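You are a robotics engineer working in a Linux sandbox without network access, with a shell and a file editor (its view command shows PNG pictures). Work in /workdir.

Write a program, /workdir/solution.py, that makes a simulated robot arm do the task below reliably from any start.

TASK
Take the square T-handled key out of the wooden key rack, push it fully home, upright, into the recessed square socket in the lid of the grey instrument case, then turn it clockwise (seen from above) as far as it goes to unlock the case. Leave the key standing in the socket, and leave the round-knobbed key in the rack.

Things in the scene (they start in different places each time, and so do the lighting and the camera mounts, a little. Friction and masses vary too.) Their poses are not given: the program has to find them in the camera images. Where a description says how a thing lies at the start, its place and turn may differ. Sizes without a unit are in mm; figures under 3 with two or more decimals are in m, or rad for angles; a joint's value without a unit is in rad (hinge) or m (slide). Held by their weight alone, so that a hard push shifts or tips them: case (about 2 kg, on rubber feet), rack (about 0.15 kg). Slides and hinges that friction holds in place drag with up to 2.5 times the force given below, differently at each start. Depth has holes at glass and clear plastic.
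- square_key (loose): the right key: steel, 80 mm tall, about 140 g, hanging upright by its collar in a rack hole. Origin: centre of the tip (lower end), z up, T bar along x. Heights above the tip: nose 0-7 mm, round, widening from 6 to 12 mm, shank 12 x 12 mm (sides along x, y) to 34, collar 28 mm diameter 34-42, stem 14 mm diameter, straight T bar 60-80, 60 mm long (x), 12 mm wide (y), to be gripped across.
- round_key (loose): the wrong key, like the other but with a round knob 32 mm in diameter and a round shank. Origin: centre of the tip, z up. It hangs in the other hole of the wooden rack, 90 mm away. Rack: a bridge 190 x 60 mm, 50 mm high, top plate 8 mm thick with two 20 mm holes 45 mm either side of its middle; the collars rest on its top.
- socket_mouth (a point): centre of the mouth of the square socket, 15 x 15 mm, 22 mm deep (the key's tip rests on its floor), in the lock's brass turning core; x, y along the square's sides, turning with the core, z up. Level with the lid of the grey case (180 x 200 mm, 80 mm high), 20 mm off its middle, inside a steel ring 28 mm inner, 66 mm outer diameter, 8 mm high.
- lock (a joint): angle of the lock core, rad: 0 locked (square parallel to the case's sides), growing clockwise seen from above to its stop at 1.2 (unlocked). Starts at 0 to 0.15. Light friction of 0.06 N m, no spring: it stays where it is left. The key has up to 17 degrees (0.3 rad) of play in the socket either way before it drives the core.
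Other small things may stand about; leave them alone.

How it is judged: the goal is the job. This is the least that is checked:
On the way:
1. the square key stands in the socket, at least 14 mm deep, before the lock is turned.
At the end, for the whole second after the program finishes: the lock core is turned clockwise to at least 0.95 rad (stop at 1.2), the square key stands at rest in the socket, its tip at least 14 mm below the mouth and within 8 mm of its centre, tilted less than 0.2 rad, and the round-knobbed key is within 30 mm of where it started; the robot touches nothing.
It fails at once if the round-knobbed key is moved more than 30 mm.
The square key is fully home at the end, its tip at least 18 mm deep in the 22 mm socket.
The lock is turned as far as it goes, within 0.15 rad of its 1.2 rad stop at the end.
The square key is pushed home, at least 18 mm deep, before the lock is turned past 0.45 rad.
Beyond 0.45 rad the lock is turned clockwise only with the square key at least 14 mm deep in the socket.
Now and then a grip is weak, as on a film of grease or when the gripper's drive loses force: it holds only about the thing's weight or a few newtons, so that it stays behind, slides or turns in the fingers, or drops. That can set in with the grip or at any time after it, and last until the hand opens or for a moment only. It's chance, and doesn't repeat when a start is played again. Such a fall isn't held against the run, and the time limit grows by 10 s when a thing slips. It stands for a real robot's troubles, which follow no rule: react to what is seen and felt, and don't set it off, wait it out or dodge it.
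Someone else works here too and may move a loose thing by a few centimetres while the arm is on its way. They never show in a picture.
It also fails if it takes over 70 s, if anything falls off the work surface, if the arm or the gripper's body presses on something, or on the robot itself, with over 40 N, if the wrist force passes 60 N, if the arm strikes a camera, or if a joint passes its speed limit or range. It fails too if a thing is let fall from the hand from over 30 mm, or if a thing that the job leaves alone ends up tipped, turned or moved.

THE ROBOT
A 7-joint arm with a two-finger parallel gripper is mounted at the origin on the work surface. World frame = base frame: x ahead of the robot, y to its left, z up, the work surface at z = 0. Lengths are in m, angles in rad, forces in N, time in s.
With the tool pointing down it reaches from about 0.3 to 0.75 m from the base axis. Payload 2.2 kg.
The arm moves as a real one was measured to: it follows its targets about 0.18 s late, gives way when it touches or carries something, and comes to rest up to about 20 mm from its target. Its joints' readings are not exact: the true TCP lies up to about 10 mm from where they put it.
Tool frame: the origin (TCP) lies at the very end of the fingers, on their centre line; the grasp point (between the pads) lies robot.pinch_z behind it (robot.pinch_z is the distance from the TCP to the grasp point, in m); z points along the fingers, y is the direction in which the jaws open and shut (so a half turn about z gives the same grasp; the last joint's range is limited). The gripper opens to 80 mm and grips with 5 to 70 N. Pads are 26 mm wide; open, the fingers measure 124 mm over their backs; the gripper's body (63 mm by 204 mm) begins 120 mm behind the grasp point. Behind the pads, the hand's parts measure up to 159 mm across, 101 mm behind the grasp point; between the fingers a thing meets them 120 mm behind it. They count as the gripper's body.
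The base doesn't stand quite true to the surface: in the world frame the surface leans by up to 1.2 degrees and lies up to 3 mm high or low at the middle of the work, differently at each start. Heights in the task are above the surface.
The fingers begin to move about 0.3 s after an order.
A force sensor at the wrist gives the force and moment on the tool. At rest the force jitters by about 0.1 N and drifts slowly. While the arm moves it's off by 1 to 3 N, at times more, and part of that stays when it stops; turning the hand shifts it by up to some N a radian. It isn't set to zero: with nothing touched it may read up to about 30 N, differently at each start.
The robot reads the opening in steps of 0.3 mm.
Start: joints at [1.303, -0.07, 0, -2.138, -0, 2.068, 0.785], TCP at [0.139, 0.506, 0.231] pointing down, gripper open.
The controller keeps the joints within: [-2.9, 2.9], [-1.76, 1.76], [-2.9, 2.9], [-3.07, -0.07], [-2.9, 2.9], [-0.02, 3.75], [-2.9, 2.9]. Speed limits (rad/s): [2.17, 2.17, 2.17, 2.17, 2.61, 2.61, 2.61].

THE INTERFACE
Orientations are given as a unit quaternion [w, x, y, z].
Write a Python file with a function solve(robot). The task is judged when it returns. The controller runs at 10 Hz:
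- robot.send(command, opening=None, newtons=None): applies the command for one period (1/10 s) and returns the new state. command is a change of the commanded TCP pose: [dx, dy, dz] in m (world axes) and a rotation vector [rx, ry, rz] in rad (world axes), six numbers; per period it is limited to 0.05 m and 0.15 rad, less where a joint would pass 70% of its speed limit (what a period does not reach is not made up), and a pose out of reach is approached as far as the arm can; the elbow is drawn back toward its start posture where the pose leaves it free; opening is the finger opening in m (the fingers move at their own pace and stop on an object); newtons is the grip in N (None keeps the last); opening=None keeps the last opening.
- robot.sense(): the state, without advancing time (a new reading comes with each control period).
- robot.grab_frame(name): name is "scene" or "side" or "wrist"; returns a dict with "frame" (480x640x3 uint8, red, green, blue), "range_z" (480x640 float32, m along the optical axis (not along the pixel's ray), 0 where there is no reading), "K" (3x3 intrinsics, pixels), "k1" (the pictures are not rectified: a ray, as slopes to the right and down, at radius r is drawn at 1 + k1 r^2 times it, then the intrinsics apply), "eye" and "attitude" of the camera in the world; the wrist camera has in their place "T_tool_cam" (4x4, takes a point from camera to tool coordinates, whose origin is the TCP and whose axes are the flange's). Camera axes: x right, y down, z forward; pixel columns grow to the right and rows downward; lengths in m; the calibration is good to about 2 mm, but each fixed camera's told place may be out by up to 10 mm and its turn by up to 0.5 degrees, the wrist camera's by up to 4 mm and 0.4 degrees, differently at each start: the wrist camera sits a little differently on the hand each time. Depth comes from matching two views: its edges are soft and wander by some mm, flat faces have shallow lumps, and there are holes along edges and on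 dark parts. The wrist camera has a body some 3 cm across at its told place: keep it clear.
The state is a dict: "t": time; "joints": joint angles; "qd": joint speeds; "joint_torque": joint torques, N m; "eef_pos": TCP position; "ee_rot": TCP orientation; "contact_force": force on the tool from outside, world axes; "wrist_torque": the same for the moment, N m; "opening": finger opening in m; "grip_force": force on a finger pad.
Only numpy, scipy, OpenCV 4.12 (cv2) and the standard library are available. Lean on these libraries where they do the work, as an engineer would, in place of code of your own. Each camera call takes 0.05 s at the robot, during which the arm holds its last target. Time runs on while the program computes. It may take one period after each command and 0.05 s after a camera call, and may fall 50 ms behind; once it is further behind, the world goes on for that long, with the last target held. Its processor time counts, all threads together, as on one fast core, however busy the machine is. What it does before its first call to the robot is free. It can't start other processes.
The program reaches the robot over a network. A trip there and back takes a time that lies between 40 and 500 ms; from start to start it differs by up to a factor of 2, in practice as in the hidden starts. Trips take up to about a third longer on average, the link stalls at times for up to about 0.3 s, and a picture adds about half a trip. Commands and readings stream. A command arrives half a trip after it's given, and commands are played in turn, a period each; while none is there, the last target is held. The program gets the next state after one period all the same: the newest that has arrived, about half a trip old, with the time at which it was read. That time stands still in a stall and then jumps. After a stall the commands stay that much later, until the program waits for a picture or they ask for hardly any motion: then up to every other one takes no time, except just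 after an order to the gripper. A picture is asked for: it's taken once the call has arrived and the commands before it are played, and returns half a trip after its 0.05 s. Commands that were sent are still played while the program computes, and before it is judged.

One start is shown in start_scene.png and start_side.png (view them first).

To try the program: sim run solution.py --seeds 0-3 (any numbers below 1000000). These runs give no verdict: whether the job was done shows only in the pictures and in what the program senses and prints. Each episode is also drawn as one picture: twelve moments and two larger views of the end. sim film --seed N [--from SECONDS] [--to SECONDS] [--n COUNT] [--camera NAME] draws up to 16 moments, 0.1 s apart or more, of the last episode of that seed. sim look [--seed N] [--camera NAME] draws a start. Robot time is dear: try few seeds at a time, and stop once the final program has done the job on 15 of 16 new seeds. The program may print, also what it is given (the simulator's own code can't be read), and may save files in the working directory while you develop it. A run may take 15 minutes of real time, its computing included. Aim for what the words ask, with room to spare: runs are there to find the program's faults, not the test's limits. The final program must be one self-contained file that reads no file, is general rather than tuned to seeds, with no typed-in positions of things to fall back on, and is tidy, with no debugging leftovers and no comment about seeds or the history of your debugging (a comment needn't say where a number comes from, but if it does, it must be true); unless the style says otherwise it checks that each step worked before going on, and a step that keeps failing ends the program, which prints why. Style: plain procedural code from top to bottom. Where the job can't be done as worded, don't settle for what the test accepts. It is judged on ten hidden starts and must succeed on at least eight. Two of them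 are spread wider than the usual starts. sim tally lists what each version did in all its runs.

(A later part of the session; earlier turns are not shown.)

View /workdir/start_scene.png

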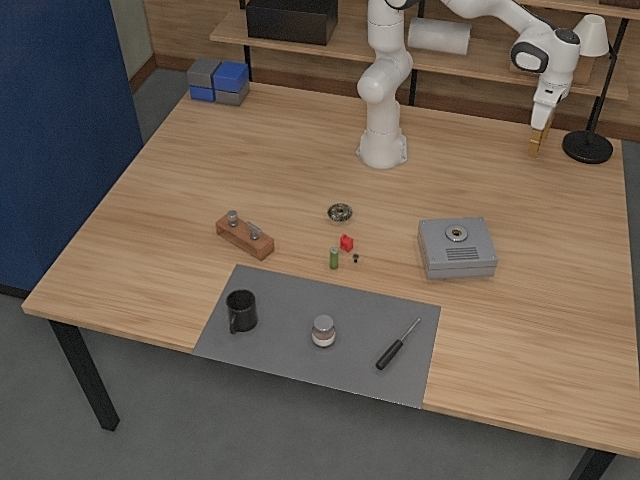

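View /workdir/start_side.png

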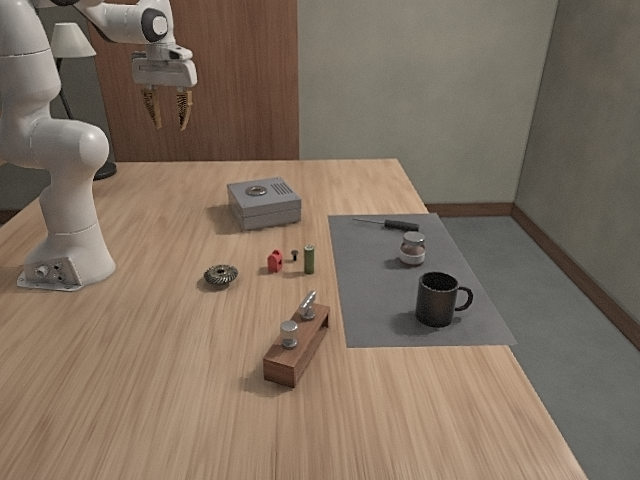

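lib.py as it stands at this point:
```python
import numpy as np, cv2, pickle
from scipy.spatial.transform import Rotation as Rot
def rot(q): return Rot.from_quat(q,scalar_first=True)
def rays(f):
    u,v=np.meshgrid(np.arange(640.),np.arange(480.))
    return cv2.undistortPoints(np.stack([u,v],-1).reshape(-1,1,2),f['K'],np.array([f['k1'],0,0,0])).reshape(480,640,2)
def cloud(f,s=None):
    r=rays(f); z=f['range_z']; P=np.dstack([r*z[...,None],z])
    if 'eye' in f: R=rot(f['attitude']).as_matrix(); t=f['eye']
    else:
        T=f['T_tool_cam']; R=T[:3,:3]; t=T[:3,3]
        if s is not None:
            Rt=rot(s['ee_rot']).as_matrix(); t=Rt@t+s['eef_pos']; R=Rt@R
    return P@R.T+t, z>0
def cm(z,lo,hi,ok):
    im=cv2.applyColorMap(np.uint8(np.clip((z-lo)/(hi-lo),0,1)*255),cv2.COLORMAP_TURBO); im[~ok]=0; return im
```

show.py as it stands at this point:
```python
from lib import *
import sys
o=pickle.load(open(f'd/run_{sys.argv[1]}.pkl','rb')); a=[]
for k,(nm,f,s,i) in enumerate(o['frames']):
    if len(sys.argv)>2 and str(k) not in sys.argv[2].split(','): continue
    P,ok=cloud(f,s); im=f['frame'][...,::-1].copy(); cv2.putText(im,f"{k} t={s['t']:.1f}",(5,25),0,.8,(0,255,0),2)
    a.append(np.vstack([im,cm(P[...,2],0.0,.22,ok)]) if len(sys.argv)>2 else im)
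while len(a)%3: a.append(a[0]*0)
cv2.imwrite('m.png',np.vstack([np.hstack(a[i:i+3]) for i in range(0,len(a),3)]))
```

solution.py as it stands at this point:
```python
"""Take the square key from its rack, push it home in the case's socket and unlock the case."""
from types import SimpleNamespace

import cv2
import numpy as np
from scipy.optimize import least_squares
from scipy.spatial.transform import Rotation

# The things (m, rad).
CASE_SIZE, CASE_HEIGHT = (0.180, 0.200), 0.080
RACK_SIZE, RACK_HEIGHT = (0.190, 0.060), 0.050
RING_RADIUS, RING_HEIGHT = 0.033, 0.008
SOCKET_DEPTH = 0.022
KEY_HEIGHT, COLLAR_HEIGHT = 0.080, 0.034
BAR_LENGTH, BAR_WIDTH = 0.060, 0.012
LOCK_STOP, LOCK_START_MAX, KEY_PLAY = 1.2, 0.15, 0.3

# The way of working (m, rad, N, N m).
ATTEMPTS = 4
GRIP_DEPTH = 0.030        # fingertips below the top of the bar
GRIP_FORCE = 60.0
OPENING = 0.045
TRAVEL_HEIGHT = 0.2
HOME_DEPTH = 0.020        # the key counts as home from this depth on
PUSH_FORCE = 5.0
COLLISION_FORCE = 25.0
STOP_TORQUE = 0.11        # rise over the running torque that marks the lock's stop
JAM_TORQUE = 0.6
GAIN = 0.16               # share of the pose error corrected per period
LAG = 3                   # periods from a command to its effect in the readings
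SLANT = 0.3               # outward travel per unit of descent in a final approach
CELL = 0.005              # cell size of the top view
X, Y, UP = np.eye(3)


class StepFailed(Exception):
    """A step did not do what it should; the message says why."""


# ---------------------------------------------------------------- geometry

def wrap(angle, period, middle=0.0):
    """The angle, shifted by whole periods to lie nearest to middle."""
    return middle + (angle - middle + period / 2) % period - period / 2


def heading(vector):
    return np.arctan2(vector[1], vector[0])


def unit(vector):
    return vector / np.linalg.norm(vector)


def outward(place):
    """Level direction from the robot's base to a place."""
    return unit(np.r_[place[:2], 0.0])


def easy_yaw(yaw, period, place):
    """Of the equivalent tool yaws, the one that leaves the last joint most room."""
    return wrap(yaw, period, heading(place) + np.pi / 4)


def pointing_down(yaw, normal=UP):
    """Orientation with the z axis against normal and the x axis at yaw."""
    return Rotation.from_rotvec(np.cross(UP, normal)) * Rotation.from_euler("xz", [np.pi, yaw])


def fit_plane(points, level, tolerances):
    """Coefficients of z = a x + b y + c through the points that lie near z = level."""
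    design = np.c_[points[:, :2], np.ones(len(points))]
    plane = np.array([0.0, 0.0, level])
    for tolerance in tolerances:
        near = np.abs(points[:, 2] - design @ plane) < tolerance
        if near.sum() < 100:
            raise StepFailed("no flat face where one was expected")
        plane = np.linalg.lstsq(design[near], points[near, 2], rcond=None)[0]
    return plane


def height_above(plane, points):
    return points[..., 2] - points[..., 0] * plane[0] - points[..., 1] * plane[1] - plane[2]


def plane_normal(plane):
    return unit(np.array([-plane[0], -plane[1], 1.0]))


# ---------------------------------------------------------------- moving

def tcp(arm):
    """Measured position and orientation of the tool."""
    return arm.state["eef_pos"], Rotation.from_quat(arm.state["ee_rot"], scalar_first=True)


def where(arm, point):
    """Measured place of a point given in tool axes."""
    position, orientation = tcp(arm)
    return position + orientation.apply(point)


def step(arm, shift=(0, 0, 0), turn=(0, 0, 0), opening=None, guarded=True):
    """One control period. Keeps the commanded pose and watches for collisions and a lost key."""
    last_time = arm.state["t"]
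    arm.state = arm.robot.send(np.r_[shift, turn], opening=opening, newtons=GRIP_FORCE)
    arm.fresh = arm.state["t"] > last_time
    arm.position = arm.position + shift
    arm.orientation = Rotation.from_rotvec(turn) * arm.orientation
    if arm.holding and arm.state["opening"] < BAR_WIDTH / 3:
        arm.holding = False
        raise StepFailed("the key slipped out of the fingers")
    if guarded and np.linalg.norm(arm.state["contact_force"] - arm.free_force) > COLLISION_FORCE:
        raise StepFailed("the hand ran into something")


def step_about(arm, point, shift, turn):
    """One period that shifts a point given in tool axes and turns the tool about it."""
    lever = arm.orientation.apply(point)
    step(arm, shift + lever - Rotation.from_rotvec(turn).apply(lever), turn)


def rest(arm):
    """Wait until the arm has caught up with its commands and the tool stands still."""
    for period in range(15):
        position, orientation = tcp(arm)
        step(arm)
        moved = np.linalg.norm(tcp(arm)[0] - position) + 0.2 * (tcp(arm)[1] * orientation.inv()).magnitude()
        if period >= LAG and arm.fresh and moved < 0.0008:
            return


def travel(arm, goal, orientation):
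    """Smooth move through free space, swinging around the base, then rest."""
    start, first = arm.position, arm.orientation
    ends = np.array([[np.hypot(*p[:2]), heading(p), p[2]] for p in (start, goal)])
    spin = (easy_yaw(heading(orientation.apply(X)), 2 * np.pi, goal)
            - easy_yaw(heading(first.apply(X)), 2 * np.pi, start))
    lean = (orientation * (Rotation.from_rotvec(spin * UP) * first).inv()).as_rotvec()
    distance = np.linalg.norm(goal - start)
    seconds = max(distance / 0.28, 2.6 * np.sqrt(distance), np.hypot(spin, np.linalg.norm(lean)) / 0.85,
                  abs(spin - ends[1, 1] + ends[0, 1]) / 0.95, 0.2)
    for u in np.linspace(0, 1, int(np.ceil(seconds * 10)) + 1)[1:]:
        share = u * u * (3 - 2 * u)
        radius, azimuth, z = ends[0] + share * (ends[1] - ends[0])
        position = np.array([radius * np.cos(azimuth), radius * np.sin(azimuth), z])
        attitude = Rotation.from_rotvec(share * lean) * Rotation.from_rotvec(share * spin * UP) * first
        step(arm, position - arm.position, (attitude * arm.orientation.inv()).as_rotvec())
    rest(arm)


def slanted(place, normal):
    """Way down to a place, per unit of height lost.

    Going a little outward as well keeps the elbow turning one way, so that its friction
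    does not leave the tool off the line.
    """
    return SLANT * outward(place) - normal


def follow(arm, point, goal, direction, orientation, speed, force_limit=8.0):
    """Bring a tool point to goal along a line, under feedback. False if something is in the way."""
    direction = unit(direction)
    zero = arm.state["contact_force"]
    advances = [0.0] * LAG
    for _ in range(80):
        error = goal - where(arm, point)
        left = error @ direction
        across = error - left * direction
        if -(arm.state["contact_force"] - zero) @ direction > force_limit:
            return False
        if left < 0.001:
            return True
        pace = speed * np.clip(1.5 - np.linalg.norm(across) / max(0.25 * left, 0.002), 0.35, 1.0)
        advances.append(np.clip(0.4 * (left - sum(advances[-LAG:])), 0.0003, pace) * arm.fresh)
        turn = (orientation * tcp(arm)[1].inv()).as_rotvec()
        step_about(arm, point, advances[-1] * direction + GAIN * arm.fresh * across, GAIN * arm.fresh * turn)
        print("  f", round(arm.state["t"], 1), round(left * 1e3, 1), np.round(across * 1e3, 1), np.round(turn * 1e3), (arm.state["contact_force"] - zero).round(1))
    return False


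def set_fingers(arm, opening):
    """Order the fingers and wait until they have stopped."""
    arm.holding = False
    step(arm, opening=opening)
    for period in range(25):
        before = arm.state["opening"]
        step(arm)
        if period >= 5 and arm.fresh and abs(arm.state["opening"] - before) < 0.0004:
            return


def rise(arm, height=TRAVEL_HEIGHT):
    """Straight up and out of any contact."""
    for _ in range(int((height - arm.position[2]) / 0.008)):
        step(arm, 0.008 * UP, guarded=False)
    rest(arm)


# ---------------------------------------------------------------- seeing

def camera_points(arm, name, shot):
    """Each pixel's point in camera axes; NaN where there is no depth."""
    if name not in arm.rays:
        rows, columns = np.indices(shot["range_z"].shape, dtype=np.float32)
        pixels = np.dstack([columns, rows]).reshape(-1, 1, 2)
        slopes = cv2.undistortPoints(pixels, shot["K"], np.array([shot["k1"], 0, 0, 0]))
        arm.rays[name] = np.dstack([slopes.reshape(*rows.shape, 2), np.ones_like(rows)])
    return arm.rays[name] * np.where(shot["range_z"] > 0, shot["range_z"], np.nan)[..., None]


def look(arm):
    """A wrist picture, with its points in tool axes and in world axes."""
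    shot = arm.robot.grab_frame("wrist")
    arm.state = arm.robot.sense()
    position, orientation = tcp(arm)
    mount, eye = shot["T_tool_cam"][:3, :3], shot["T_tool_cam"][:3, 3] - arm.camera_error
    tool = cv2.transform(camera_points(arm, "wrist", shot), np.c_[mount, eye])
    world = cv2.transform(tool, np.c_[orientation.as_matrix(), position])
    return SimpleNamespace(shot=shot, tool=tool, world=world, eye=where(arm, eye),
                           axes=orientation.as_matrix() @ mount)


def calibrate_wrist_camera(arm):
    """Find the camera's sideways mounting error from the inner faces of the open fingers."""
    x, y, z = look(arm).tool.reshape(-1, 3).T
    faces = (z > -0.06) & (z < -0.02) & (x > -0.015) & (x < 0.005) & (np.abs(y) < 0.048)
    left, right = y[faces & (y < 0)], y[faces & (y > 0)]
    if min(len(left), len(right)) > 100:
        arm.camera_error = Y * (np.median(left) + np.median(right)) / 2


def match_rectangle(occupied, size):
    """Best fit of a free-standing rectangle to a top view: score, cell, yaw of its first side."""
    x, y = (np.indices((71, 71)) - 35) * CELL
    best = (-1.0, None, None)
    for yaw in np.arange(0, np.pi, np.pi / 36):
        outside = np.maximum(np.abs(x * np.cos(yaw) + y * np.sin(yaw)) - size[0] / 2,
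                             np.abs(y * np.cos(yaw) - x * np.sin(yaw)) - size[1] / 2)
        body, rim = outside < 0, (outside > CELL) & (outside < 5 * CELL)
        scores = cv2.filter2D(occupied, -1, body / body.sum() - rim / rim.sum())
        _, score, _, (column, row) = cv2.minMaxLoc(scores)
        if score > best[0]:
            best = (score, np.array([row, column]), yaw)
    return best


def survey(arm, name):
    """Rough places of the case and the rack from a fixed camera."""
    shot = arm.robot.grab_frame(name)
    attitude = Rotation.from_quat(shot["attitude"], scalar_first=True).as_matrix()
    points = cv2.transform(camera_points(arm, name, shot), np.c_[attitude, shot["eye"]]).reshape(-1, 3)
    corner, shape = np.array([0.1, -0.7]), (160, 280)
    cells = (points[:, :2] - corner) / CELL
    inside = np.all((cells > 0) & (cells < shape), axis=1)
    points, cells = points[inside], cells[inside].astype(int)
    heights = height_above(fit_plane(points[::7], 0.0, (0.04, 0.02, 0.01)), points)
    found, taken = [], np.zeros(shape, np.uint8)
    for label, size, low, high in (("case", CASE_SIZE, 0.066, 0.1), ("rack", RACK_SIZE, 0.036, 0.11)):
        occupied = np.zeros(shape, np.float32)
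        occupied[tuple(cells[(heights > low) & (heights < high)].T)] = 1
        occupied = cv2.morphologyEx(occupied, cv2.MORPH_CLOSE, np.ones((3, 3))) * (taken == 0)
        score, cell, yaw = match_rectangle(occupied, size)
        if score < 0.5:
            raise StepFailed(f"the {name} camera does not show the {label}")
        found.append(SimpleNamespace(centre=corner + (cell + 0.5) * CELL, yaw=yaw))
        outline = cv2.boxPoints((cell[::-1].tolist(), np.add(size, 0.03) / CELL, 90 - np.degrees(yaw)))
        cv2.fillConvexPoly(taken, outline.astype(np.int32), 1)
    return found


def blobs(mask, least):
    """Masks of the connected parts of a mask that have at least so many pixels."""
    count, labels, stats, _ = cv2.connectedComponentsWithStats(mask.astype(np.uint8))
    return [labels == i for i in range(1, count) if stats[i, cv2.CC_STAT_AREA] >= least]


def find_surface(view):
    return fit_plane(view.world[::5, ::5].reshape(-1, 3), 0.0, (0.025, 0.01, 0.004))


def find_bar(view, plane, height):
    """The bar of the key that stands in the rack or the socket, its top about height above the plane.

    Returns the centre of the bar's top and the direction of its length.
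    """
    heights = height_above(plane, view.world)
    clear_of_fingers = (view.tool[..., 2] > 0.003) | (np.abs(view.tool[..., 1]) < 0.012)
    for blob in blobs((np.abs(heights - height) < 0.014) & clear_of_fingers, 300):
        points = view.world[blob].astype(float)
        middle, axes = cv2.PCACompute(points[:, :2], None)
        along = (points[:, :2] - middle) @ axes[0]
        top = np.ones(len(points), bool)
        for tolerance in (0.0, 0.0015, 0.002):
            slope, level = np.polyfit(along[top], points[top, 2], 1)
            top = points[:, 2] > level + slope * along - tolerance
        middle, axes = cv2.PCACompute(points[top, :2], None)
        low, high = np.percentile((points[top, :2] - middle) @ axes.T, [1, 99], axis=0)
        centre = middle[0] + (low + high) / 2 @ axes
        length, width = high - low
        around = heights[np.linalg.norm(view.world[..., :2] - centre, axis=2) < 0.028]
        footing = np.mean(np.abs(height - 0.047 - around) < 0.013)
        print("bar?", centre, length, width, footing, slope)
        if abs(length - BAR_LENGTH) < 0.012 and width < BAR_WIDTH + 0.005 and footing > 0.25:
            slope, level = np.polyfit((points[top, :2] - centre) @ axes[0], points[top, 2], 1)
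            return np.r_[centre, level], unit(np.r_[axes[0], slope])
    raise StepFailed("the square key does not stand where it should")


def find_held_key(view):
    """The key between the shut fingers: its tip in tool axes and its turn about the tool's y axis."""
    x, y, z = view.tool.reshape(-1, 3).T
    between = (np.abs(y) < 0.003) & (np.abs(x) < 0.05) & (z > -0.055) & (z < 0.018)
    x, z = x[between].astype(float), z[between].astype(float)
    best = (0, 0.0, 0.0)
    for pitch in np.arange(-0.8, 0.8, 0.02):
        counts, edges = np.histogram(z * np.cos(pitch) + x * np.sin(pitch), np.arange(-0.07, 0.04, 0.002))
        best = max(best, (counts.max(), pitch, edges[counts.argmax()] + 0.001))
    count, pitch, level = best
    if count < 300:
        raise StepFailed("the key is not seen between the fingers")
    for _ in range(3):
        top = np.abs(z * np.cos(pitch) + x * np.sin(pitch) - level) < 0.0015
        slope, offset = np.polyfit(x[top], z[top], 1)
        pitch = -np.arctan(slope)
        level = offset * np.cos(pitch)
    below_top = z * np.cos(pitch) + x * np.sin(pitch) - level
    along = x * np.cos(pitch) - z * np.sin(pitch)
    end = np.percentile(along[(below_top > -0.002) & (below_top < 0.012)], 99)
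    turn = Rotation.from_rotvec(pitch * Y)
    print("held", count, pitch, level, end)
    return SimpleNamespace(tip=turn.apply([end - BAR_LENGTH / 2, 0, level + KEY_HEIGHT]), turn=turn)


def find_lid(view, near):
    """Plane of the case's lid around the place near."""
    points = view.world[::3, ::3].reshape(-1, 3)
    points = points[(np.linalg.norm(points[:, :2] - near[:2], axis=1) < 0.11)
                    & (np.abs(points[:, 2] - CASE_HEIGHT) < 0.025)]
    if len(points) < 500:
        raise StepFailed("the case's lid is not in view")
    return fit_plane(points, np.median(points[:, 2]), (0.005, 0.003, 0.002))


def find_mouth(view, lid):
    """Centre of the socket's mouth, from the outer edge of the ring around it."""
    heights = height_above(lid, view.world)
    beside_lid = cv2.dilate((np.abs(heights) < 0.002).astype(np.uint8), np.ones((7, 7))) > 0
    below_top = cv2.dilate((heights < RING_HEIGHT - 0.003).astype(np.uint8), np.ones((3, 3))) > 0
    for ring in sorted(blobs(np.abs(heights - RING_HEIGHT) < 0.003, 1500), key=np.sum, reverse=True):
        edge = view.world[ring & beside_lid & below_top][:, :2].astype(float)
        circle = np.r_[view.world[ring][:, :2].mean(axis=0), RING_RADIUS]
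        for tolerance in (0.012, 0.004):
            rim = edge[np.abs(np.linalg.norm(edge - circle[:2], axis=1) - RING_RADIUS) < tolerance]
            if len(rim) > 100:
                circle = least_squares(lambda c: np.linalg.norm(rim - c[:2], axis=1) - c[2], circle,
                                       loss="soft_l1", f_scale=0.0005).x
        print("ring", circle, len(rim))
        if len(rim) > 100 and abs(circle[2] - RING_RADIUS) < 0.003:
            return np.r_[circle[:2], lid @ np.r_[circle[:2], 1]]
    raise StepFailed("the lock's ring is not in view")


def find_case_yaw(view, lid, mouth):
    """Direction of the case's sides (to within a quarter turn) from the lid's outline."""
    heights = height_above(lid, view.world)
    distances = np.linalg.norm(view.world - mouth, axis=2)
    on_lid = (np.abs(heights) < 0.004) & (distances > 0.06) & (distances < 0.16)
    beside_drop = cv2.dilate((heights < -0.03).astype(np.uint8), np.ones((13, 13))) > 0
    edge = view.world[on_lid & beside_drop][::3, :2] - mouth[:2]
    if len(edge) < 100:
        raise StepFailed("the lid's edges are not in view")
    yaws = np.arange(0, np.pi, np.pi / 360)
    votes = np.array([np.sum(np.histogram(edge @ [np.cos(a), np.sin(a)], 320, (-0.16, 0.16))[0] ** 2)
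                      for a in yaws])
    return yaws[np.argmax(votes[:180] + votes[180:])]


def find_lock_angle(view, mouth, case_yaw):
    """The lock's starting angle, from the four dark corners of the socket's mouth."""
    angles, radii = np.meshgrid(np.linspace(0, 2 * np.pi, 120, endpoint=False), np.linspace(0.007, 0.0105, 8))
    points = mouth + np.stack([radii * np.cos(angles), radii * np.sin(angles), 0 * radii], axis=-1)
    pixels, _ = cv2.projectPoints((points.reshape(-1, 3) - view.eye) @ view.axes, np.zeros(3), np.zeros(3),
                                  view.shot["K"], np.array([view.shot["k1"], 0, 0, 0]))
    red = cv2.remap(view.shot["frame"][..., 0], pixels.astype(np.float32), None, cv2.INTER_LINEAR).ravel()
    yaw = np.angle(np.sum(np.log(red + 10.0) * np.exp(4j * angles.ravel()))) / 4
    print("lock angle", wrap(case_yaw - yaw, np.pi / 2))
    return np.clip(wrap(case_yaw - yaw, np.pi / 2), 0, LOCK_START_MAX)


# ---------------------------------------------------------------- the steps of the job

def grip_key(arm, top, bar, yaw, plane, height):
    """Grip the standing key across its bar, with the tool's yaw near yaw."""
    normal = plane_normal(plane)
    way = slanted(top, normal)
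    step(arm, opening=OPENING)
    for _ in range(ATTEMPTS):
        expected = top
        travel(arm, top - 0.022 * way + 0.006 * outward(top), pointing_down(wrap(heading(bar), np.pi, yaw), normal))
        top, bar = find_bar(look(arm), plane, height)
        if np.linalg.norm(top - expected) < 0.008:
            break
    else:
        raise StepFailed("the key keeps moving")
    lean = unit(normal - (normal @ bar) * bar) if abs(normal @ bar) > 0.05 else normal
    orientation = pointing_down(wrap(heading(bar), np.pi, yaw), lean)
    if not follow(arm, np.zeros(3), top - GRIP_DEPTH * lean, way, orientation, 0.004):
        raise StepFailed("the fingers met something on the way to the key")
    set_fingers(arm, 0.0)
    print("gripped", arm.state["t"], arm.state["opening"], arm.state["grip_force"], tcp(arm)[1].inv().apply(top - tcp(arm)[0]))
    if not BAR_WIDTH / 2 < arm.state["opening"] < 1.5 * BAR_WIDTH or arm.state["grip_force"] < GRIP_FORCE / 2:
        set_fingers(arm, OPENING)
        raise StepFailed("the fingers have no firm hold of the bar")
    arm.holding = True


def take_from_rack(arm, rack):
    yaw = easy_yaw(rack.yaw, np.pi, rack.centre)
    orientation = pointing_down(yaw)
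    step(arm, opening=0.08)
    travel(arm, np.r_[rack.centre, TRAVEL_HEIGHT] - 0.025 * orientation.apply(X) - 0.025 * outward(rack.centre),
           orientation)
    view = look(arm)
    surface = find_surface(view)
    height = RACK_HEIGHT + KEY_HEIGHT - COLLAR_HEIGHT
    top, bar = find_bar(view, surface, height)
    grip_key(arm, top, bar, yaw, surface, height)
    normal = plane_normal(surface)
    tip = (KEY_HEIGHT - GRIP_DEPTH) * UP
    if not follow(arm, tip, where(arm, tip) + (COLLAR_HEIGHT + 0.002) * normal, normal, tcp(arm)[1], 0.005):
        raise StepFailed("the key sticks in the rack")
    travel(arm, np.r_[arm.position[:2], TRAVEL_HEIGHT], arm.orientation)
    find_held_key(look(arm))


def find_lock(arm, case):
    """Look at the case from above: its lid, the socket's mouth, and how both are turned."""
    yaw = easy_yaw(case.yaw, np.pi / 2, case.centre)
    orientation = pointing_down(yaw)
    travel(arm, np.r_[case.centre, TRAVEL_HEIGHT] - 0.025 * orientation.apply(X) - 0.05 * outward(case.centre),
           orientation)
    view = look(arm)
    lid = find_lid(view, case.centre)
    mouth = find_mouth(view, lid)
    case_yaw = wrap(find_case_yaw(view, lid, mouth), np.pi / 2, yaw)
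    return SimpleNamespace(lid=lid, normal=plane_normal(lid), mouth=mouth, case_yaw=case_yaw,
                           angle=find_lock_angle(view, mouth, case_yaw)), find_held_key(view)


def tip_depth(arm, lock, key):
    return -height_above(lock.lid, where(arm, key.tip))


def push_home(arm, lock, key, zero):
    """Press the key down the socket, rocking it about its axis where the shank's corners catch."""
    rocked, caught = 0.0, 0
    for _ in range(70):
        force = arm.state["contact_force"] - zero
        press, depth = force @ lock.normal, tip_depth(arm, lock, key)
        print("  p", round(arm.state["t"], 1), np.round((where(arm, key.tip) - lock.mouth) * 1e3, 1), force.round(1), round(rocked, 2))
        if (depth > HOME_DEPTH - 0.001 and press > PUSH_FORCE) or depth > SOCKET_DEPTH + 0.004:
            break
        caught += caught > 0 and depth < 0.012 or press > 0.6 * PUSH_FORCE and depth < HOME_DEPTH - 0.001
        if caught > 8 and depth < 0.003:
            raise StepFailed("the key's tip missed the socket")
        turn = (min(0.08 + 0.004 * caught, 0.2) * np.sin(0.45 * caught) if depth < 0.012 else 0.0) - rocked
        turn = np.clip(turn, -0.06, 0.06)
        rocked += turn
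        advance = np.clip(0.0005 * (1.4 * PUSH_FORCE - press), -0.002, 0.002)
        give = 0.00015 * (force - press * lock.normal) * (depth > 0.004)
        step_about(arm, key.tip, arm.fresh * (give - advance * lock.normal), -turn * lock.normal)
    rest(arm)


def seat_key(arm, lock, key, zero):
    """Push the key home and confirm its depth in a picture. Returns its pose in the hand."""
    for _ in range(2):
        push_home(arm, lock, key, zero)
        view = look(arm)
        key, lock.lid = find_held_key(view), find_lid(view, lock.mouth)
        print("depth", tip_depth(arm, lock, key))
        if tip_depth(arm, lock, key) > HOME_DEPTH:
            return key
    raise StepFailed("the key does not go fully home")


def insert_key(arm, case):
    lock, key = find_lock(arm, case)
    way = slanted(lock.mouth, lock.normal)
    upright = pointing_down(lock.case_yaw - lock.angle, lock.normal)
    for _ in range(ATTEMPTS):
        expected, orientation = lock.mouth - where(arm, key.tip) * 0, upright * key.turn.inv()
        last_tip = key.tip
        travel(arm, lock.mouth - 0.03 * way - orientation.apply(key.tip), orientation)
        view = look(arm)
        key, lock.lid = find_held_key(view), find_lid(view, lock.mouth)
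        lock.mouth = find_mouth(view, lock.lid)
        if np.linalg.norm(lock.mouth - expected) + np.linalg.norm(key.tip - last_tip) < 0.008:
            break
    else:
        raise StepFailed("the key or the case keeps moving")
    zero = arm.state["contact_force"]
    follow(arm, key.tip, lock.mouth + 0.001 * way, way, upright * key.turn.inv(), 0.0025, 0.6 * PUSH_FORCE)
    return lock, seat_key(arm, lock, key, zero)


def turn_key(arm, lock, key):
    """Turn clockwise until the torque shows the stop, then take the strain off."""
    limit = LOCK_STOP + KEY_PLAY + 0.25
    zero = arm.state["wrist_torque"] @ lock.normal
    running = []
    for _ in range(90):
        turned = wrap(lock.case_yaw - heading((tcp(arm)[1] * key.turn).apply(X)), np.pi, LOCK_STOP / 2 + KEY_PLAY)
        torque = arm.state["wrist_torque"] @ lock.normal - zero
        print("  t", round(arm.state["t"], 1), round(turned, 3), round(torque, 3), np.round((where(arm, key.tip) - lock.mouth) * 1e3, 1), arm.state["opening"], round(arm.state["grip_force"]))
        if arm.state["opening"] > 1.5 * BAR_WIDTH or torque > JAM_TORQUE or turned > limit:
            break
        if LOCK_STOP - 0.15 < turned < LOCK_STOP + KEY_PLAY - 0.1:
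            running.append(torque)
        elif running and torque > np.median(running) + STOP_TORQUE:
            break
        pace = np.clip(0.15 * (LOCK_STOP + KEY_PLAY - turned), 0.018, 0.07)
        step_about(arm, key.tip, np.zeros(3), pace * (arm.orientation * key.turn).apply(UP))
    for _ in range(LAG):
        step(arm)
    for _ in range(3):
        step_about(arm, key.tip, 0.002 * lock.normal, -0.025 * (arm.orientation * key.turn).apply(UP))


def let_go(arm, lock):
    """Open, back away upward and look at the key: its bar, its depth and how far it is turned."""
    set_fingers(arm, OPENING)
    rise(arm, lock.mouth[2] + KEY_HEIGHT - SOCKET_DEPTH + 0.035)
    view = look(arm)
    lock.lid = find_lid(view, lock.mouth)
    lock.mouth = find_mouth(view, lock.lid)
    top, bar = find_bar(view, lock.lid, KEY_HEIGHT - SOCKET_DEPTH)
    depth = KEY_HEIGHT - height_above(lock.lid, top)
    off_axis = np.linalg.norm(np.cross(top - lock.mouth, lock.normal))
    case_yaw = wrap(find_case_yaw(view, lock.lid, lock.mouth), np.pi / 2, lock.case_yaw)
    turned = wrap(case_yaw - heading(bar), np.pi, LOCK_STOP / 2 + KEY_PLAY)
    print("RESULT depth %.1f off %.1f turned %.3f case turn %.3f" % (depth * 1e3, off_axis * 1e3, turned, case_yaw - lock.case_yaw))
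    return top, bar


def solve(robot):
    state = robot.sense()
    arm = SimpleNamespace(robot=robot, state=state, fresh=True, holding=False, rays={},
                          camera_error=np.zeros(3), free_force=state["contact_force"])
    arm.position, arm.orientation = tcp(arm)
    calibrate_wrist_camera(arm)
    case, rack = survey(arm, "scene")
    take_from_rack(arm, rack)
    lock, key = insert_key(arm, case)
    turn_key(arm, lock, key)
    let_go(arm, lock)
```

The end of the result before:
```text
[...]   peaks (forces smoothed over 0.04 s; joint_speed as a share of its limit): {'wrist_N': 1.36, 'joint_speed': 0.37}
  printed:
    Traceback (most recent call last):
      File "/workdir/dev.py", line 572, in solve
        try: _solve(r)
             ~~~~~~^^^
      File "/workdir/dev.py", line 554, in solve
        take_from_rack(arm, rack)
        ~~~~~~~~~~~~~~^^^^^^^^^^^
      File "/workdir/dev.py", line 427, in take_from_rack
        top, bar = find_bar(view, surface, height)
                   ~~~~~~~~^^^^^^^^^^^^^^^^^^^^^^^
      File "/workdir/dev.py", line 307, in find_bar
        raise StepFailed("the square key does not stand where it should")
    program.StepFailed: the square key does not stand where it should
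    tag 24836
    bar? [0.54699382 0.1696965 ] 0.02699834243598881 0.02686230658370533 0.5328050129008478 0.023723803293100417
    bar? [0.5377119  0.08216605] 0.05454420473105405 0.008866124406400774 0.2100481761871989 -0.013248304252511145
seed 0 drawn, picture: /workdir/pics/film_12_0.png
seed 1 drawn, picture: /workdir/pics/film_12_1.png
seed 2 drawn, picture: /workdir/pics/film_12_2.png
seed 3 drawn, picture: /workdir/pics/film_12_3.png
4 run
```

```bash
cd /workdir; cat > ed.py <<'E'
s=open('solution.py').read()
def rep(a,b):
    global s
    assert s.count(a)==1,(a,s.count(a)); s=s.replace(a,b)
rep('''        around = heights[np.linalg.norm(view.world[..., :2] - centre, axis=2) < 0.028]
''','''        around = heights[(np.linalg.norm(view.world[..., :2] - centre, axis=2) < 0.028) & (heights < height - 0.025)]
''')
rep("footing = np.mean(np.abs(height - 0.047 - around) < 0.013)","footing = np.sum(around > height - 0.065) / (len(around) + 1)")
rep("footing > 0.25","footing > 0.5")
rep("lock.mouth + 0.001 * way, way","lock.mouth + 0.0095 * way - 0.0015 * outward(lock.mouth), way")
rep("lock.mouth - where(arm, key.tip) * 0,","lock.mouth,")
rep("travel(arm, lock.mouth - 0.03 * way - orientation.apply(key.tip), orientation)","travel(arm, lock.mouth - 0.025 * way - orientation.apply(key.tip), orientation)")
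rep("top - 0.022 * way + 0.006 * outward(top)","top - 0.022 * way + 0.004 * outward(top)")
s=s[:s.index("    take_from_rack(arm, rack)\n    lock, key")]+'''    for _ in range(ATTEMPTS):
        try:
            if not arm.holding:
                take_from_rack(arm, rack)
            lock, key = insert_key(arm, case)
            break
        except StepFailed as failure:
            print("FAILED", arm.state["t"], failure)
            rise(arm)
            arm.robot.grab_frame("scene"); arm.robot.grab_frame("side"); look(arm)
    else:
        return
    turn_key(arm, lock, key)
    let_go(arm, lock)
    arm.robot.grab_frame("side")
'''
open('solution.py','w').write(s)
E
python3 ed.py; cat > rp.py <<'E'
from lib import *
import solution as S
def replay(tag):
    o=pickle.load(open(f'd/run_{tag}.pkl','rb'))
    class R:
        k=0
        def grab_frame(s,n): return o['frames'][s.k][1]
        def sense(s): return o['frames'][s.k][2]
    arm=S.SimpleNamespace(rays={},camera_error=np.zeros(3),robot=R())
    S.calibrate_wrist_camera(arm)
    def view(k): arm.robot.k=k; return S.look(arm)
    return o,arm,view
E
python3 -c "
from rp import *
for t,ks in (('24836',[2]),('2059',[2,3]),('7688',[2,3]),('27497',[2,3])):
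  o,arm,view=replay(t)
  for k in ks:
    v=view(k); print(S.find_bar(v,S.find_surface(v),.096))
"; python3 show.py 24836 2
```

View /workdir/m.png

```text
bar? [0.54699382 0.1696965 ] 0.02699834243598881 0.02686230658370533 0.990858635324845 0.023723803293100417
bar? [0.5377119  0.08216605] 0.05454420473105405 0.008866124406400774 0.9944012441679627 -0.013248304252511145
(array([0.5377119 , 0.08216605, 0.09876586]), array([ 0.18589167,  0.98247187, -0.01390395]))
bar? [ 0.59890512 -0.22452362] 0.05349652560047834 0.00940784295368808 0.9920494699646644 -0.01313033377700432
(array([ 0.59890512, -0.22452362,  0.09579546]), array([ 0.3363791 ,  0.9416299 , -0.01349959]))
bar? [ 0.60081847 -0.22076866] 0.056465001006358165 0.009802948368312877 0.9998158379373849 -0.012190612552060399
(array([ 0.60081847, -0.22076866,  0.09666781]), array([ 0.32352285,  0.94613695, -0.01256304]))
bar? [0.59541911 0.38092594] 0.054077524468002625 0.009460149752696524 0.9997441146366428 -0.01672616544755769
(array([0.59541911, 0.38092594, 0.09910276]), array([ 0.43575064,  0.89990411, -0.01714554]))
bar? [0.59565183 0.38415092] 0.05620411405994916 0.009772852380059226 0.9998189061934082 -0.016865951740035773
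(array([0.59565183, 0.38415092, 0.10010185]), array([ 0.41506708,  0.9096252 , -0.01735843]))
bar? [ 0.5744519  -0.23019004] 0.027562655832720134 0.02582082783132244 0.9976367319378798 -0.03054959254611642
bar? [ 0.57992396 -0.31911338] 0.05378273720847697 0.008754071232375881 0.9996893445169307 -0.022159486716590772
(array([ 0.57992396, -0.31911338,  0.10038953]), array([-0.28033985,  0.9596386 , -0.02243487]))
bar? [ 0.57550184 -0.22958252] 0.027578533180464455 0.026715764643744637 0.9998050682261208 -0.010943933910243618
bar? [ 0.58131628 -0.31739823] 0.05541800749826056 0.009715889437630272 0.9998137455764574 -0.016888360673336943
(array([ 0.58131628, -0.31739823,  0.10027644]), array([-0.29533845,  0.95523043, -0.01760731]))
```

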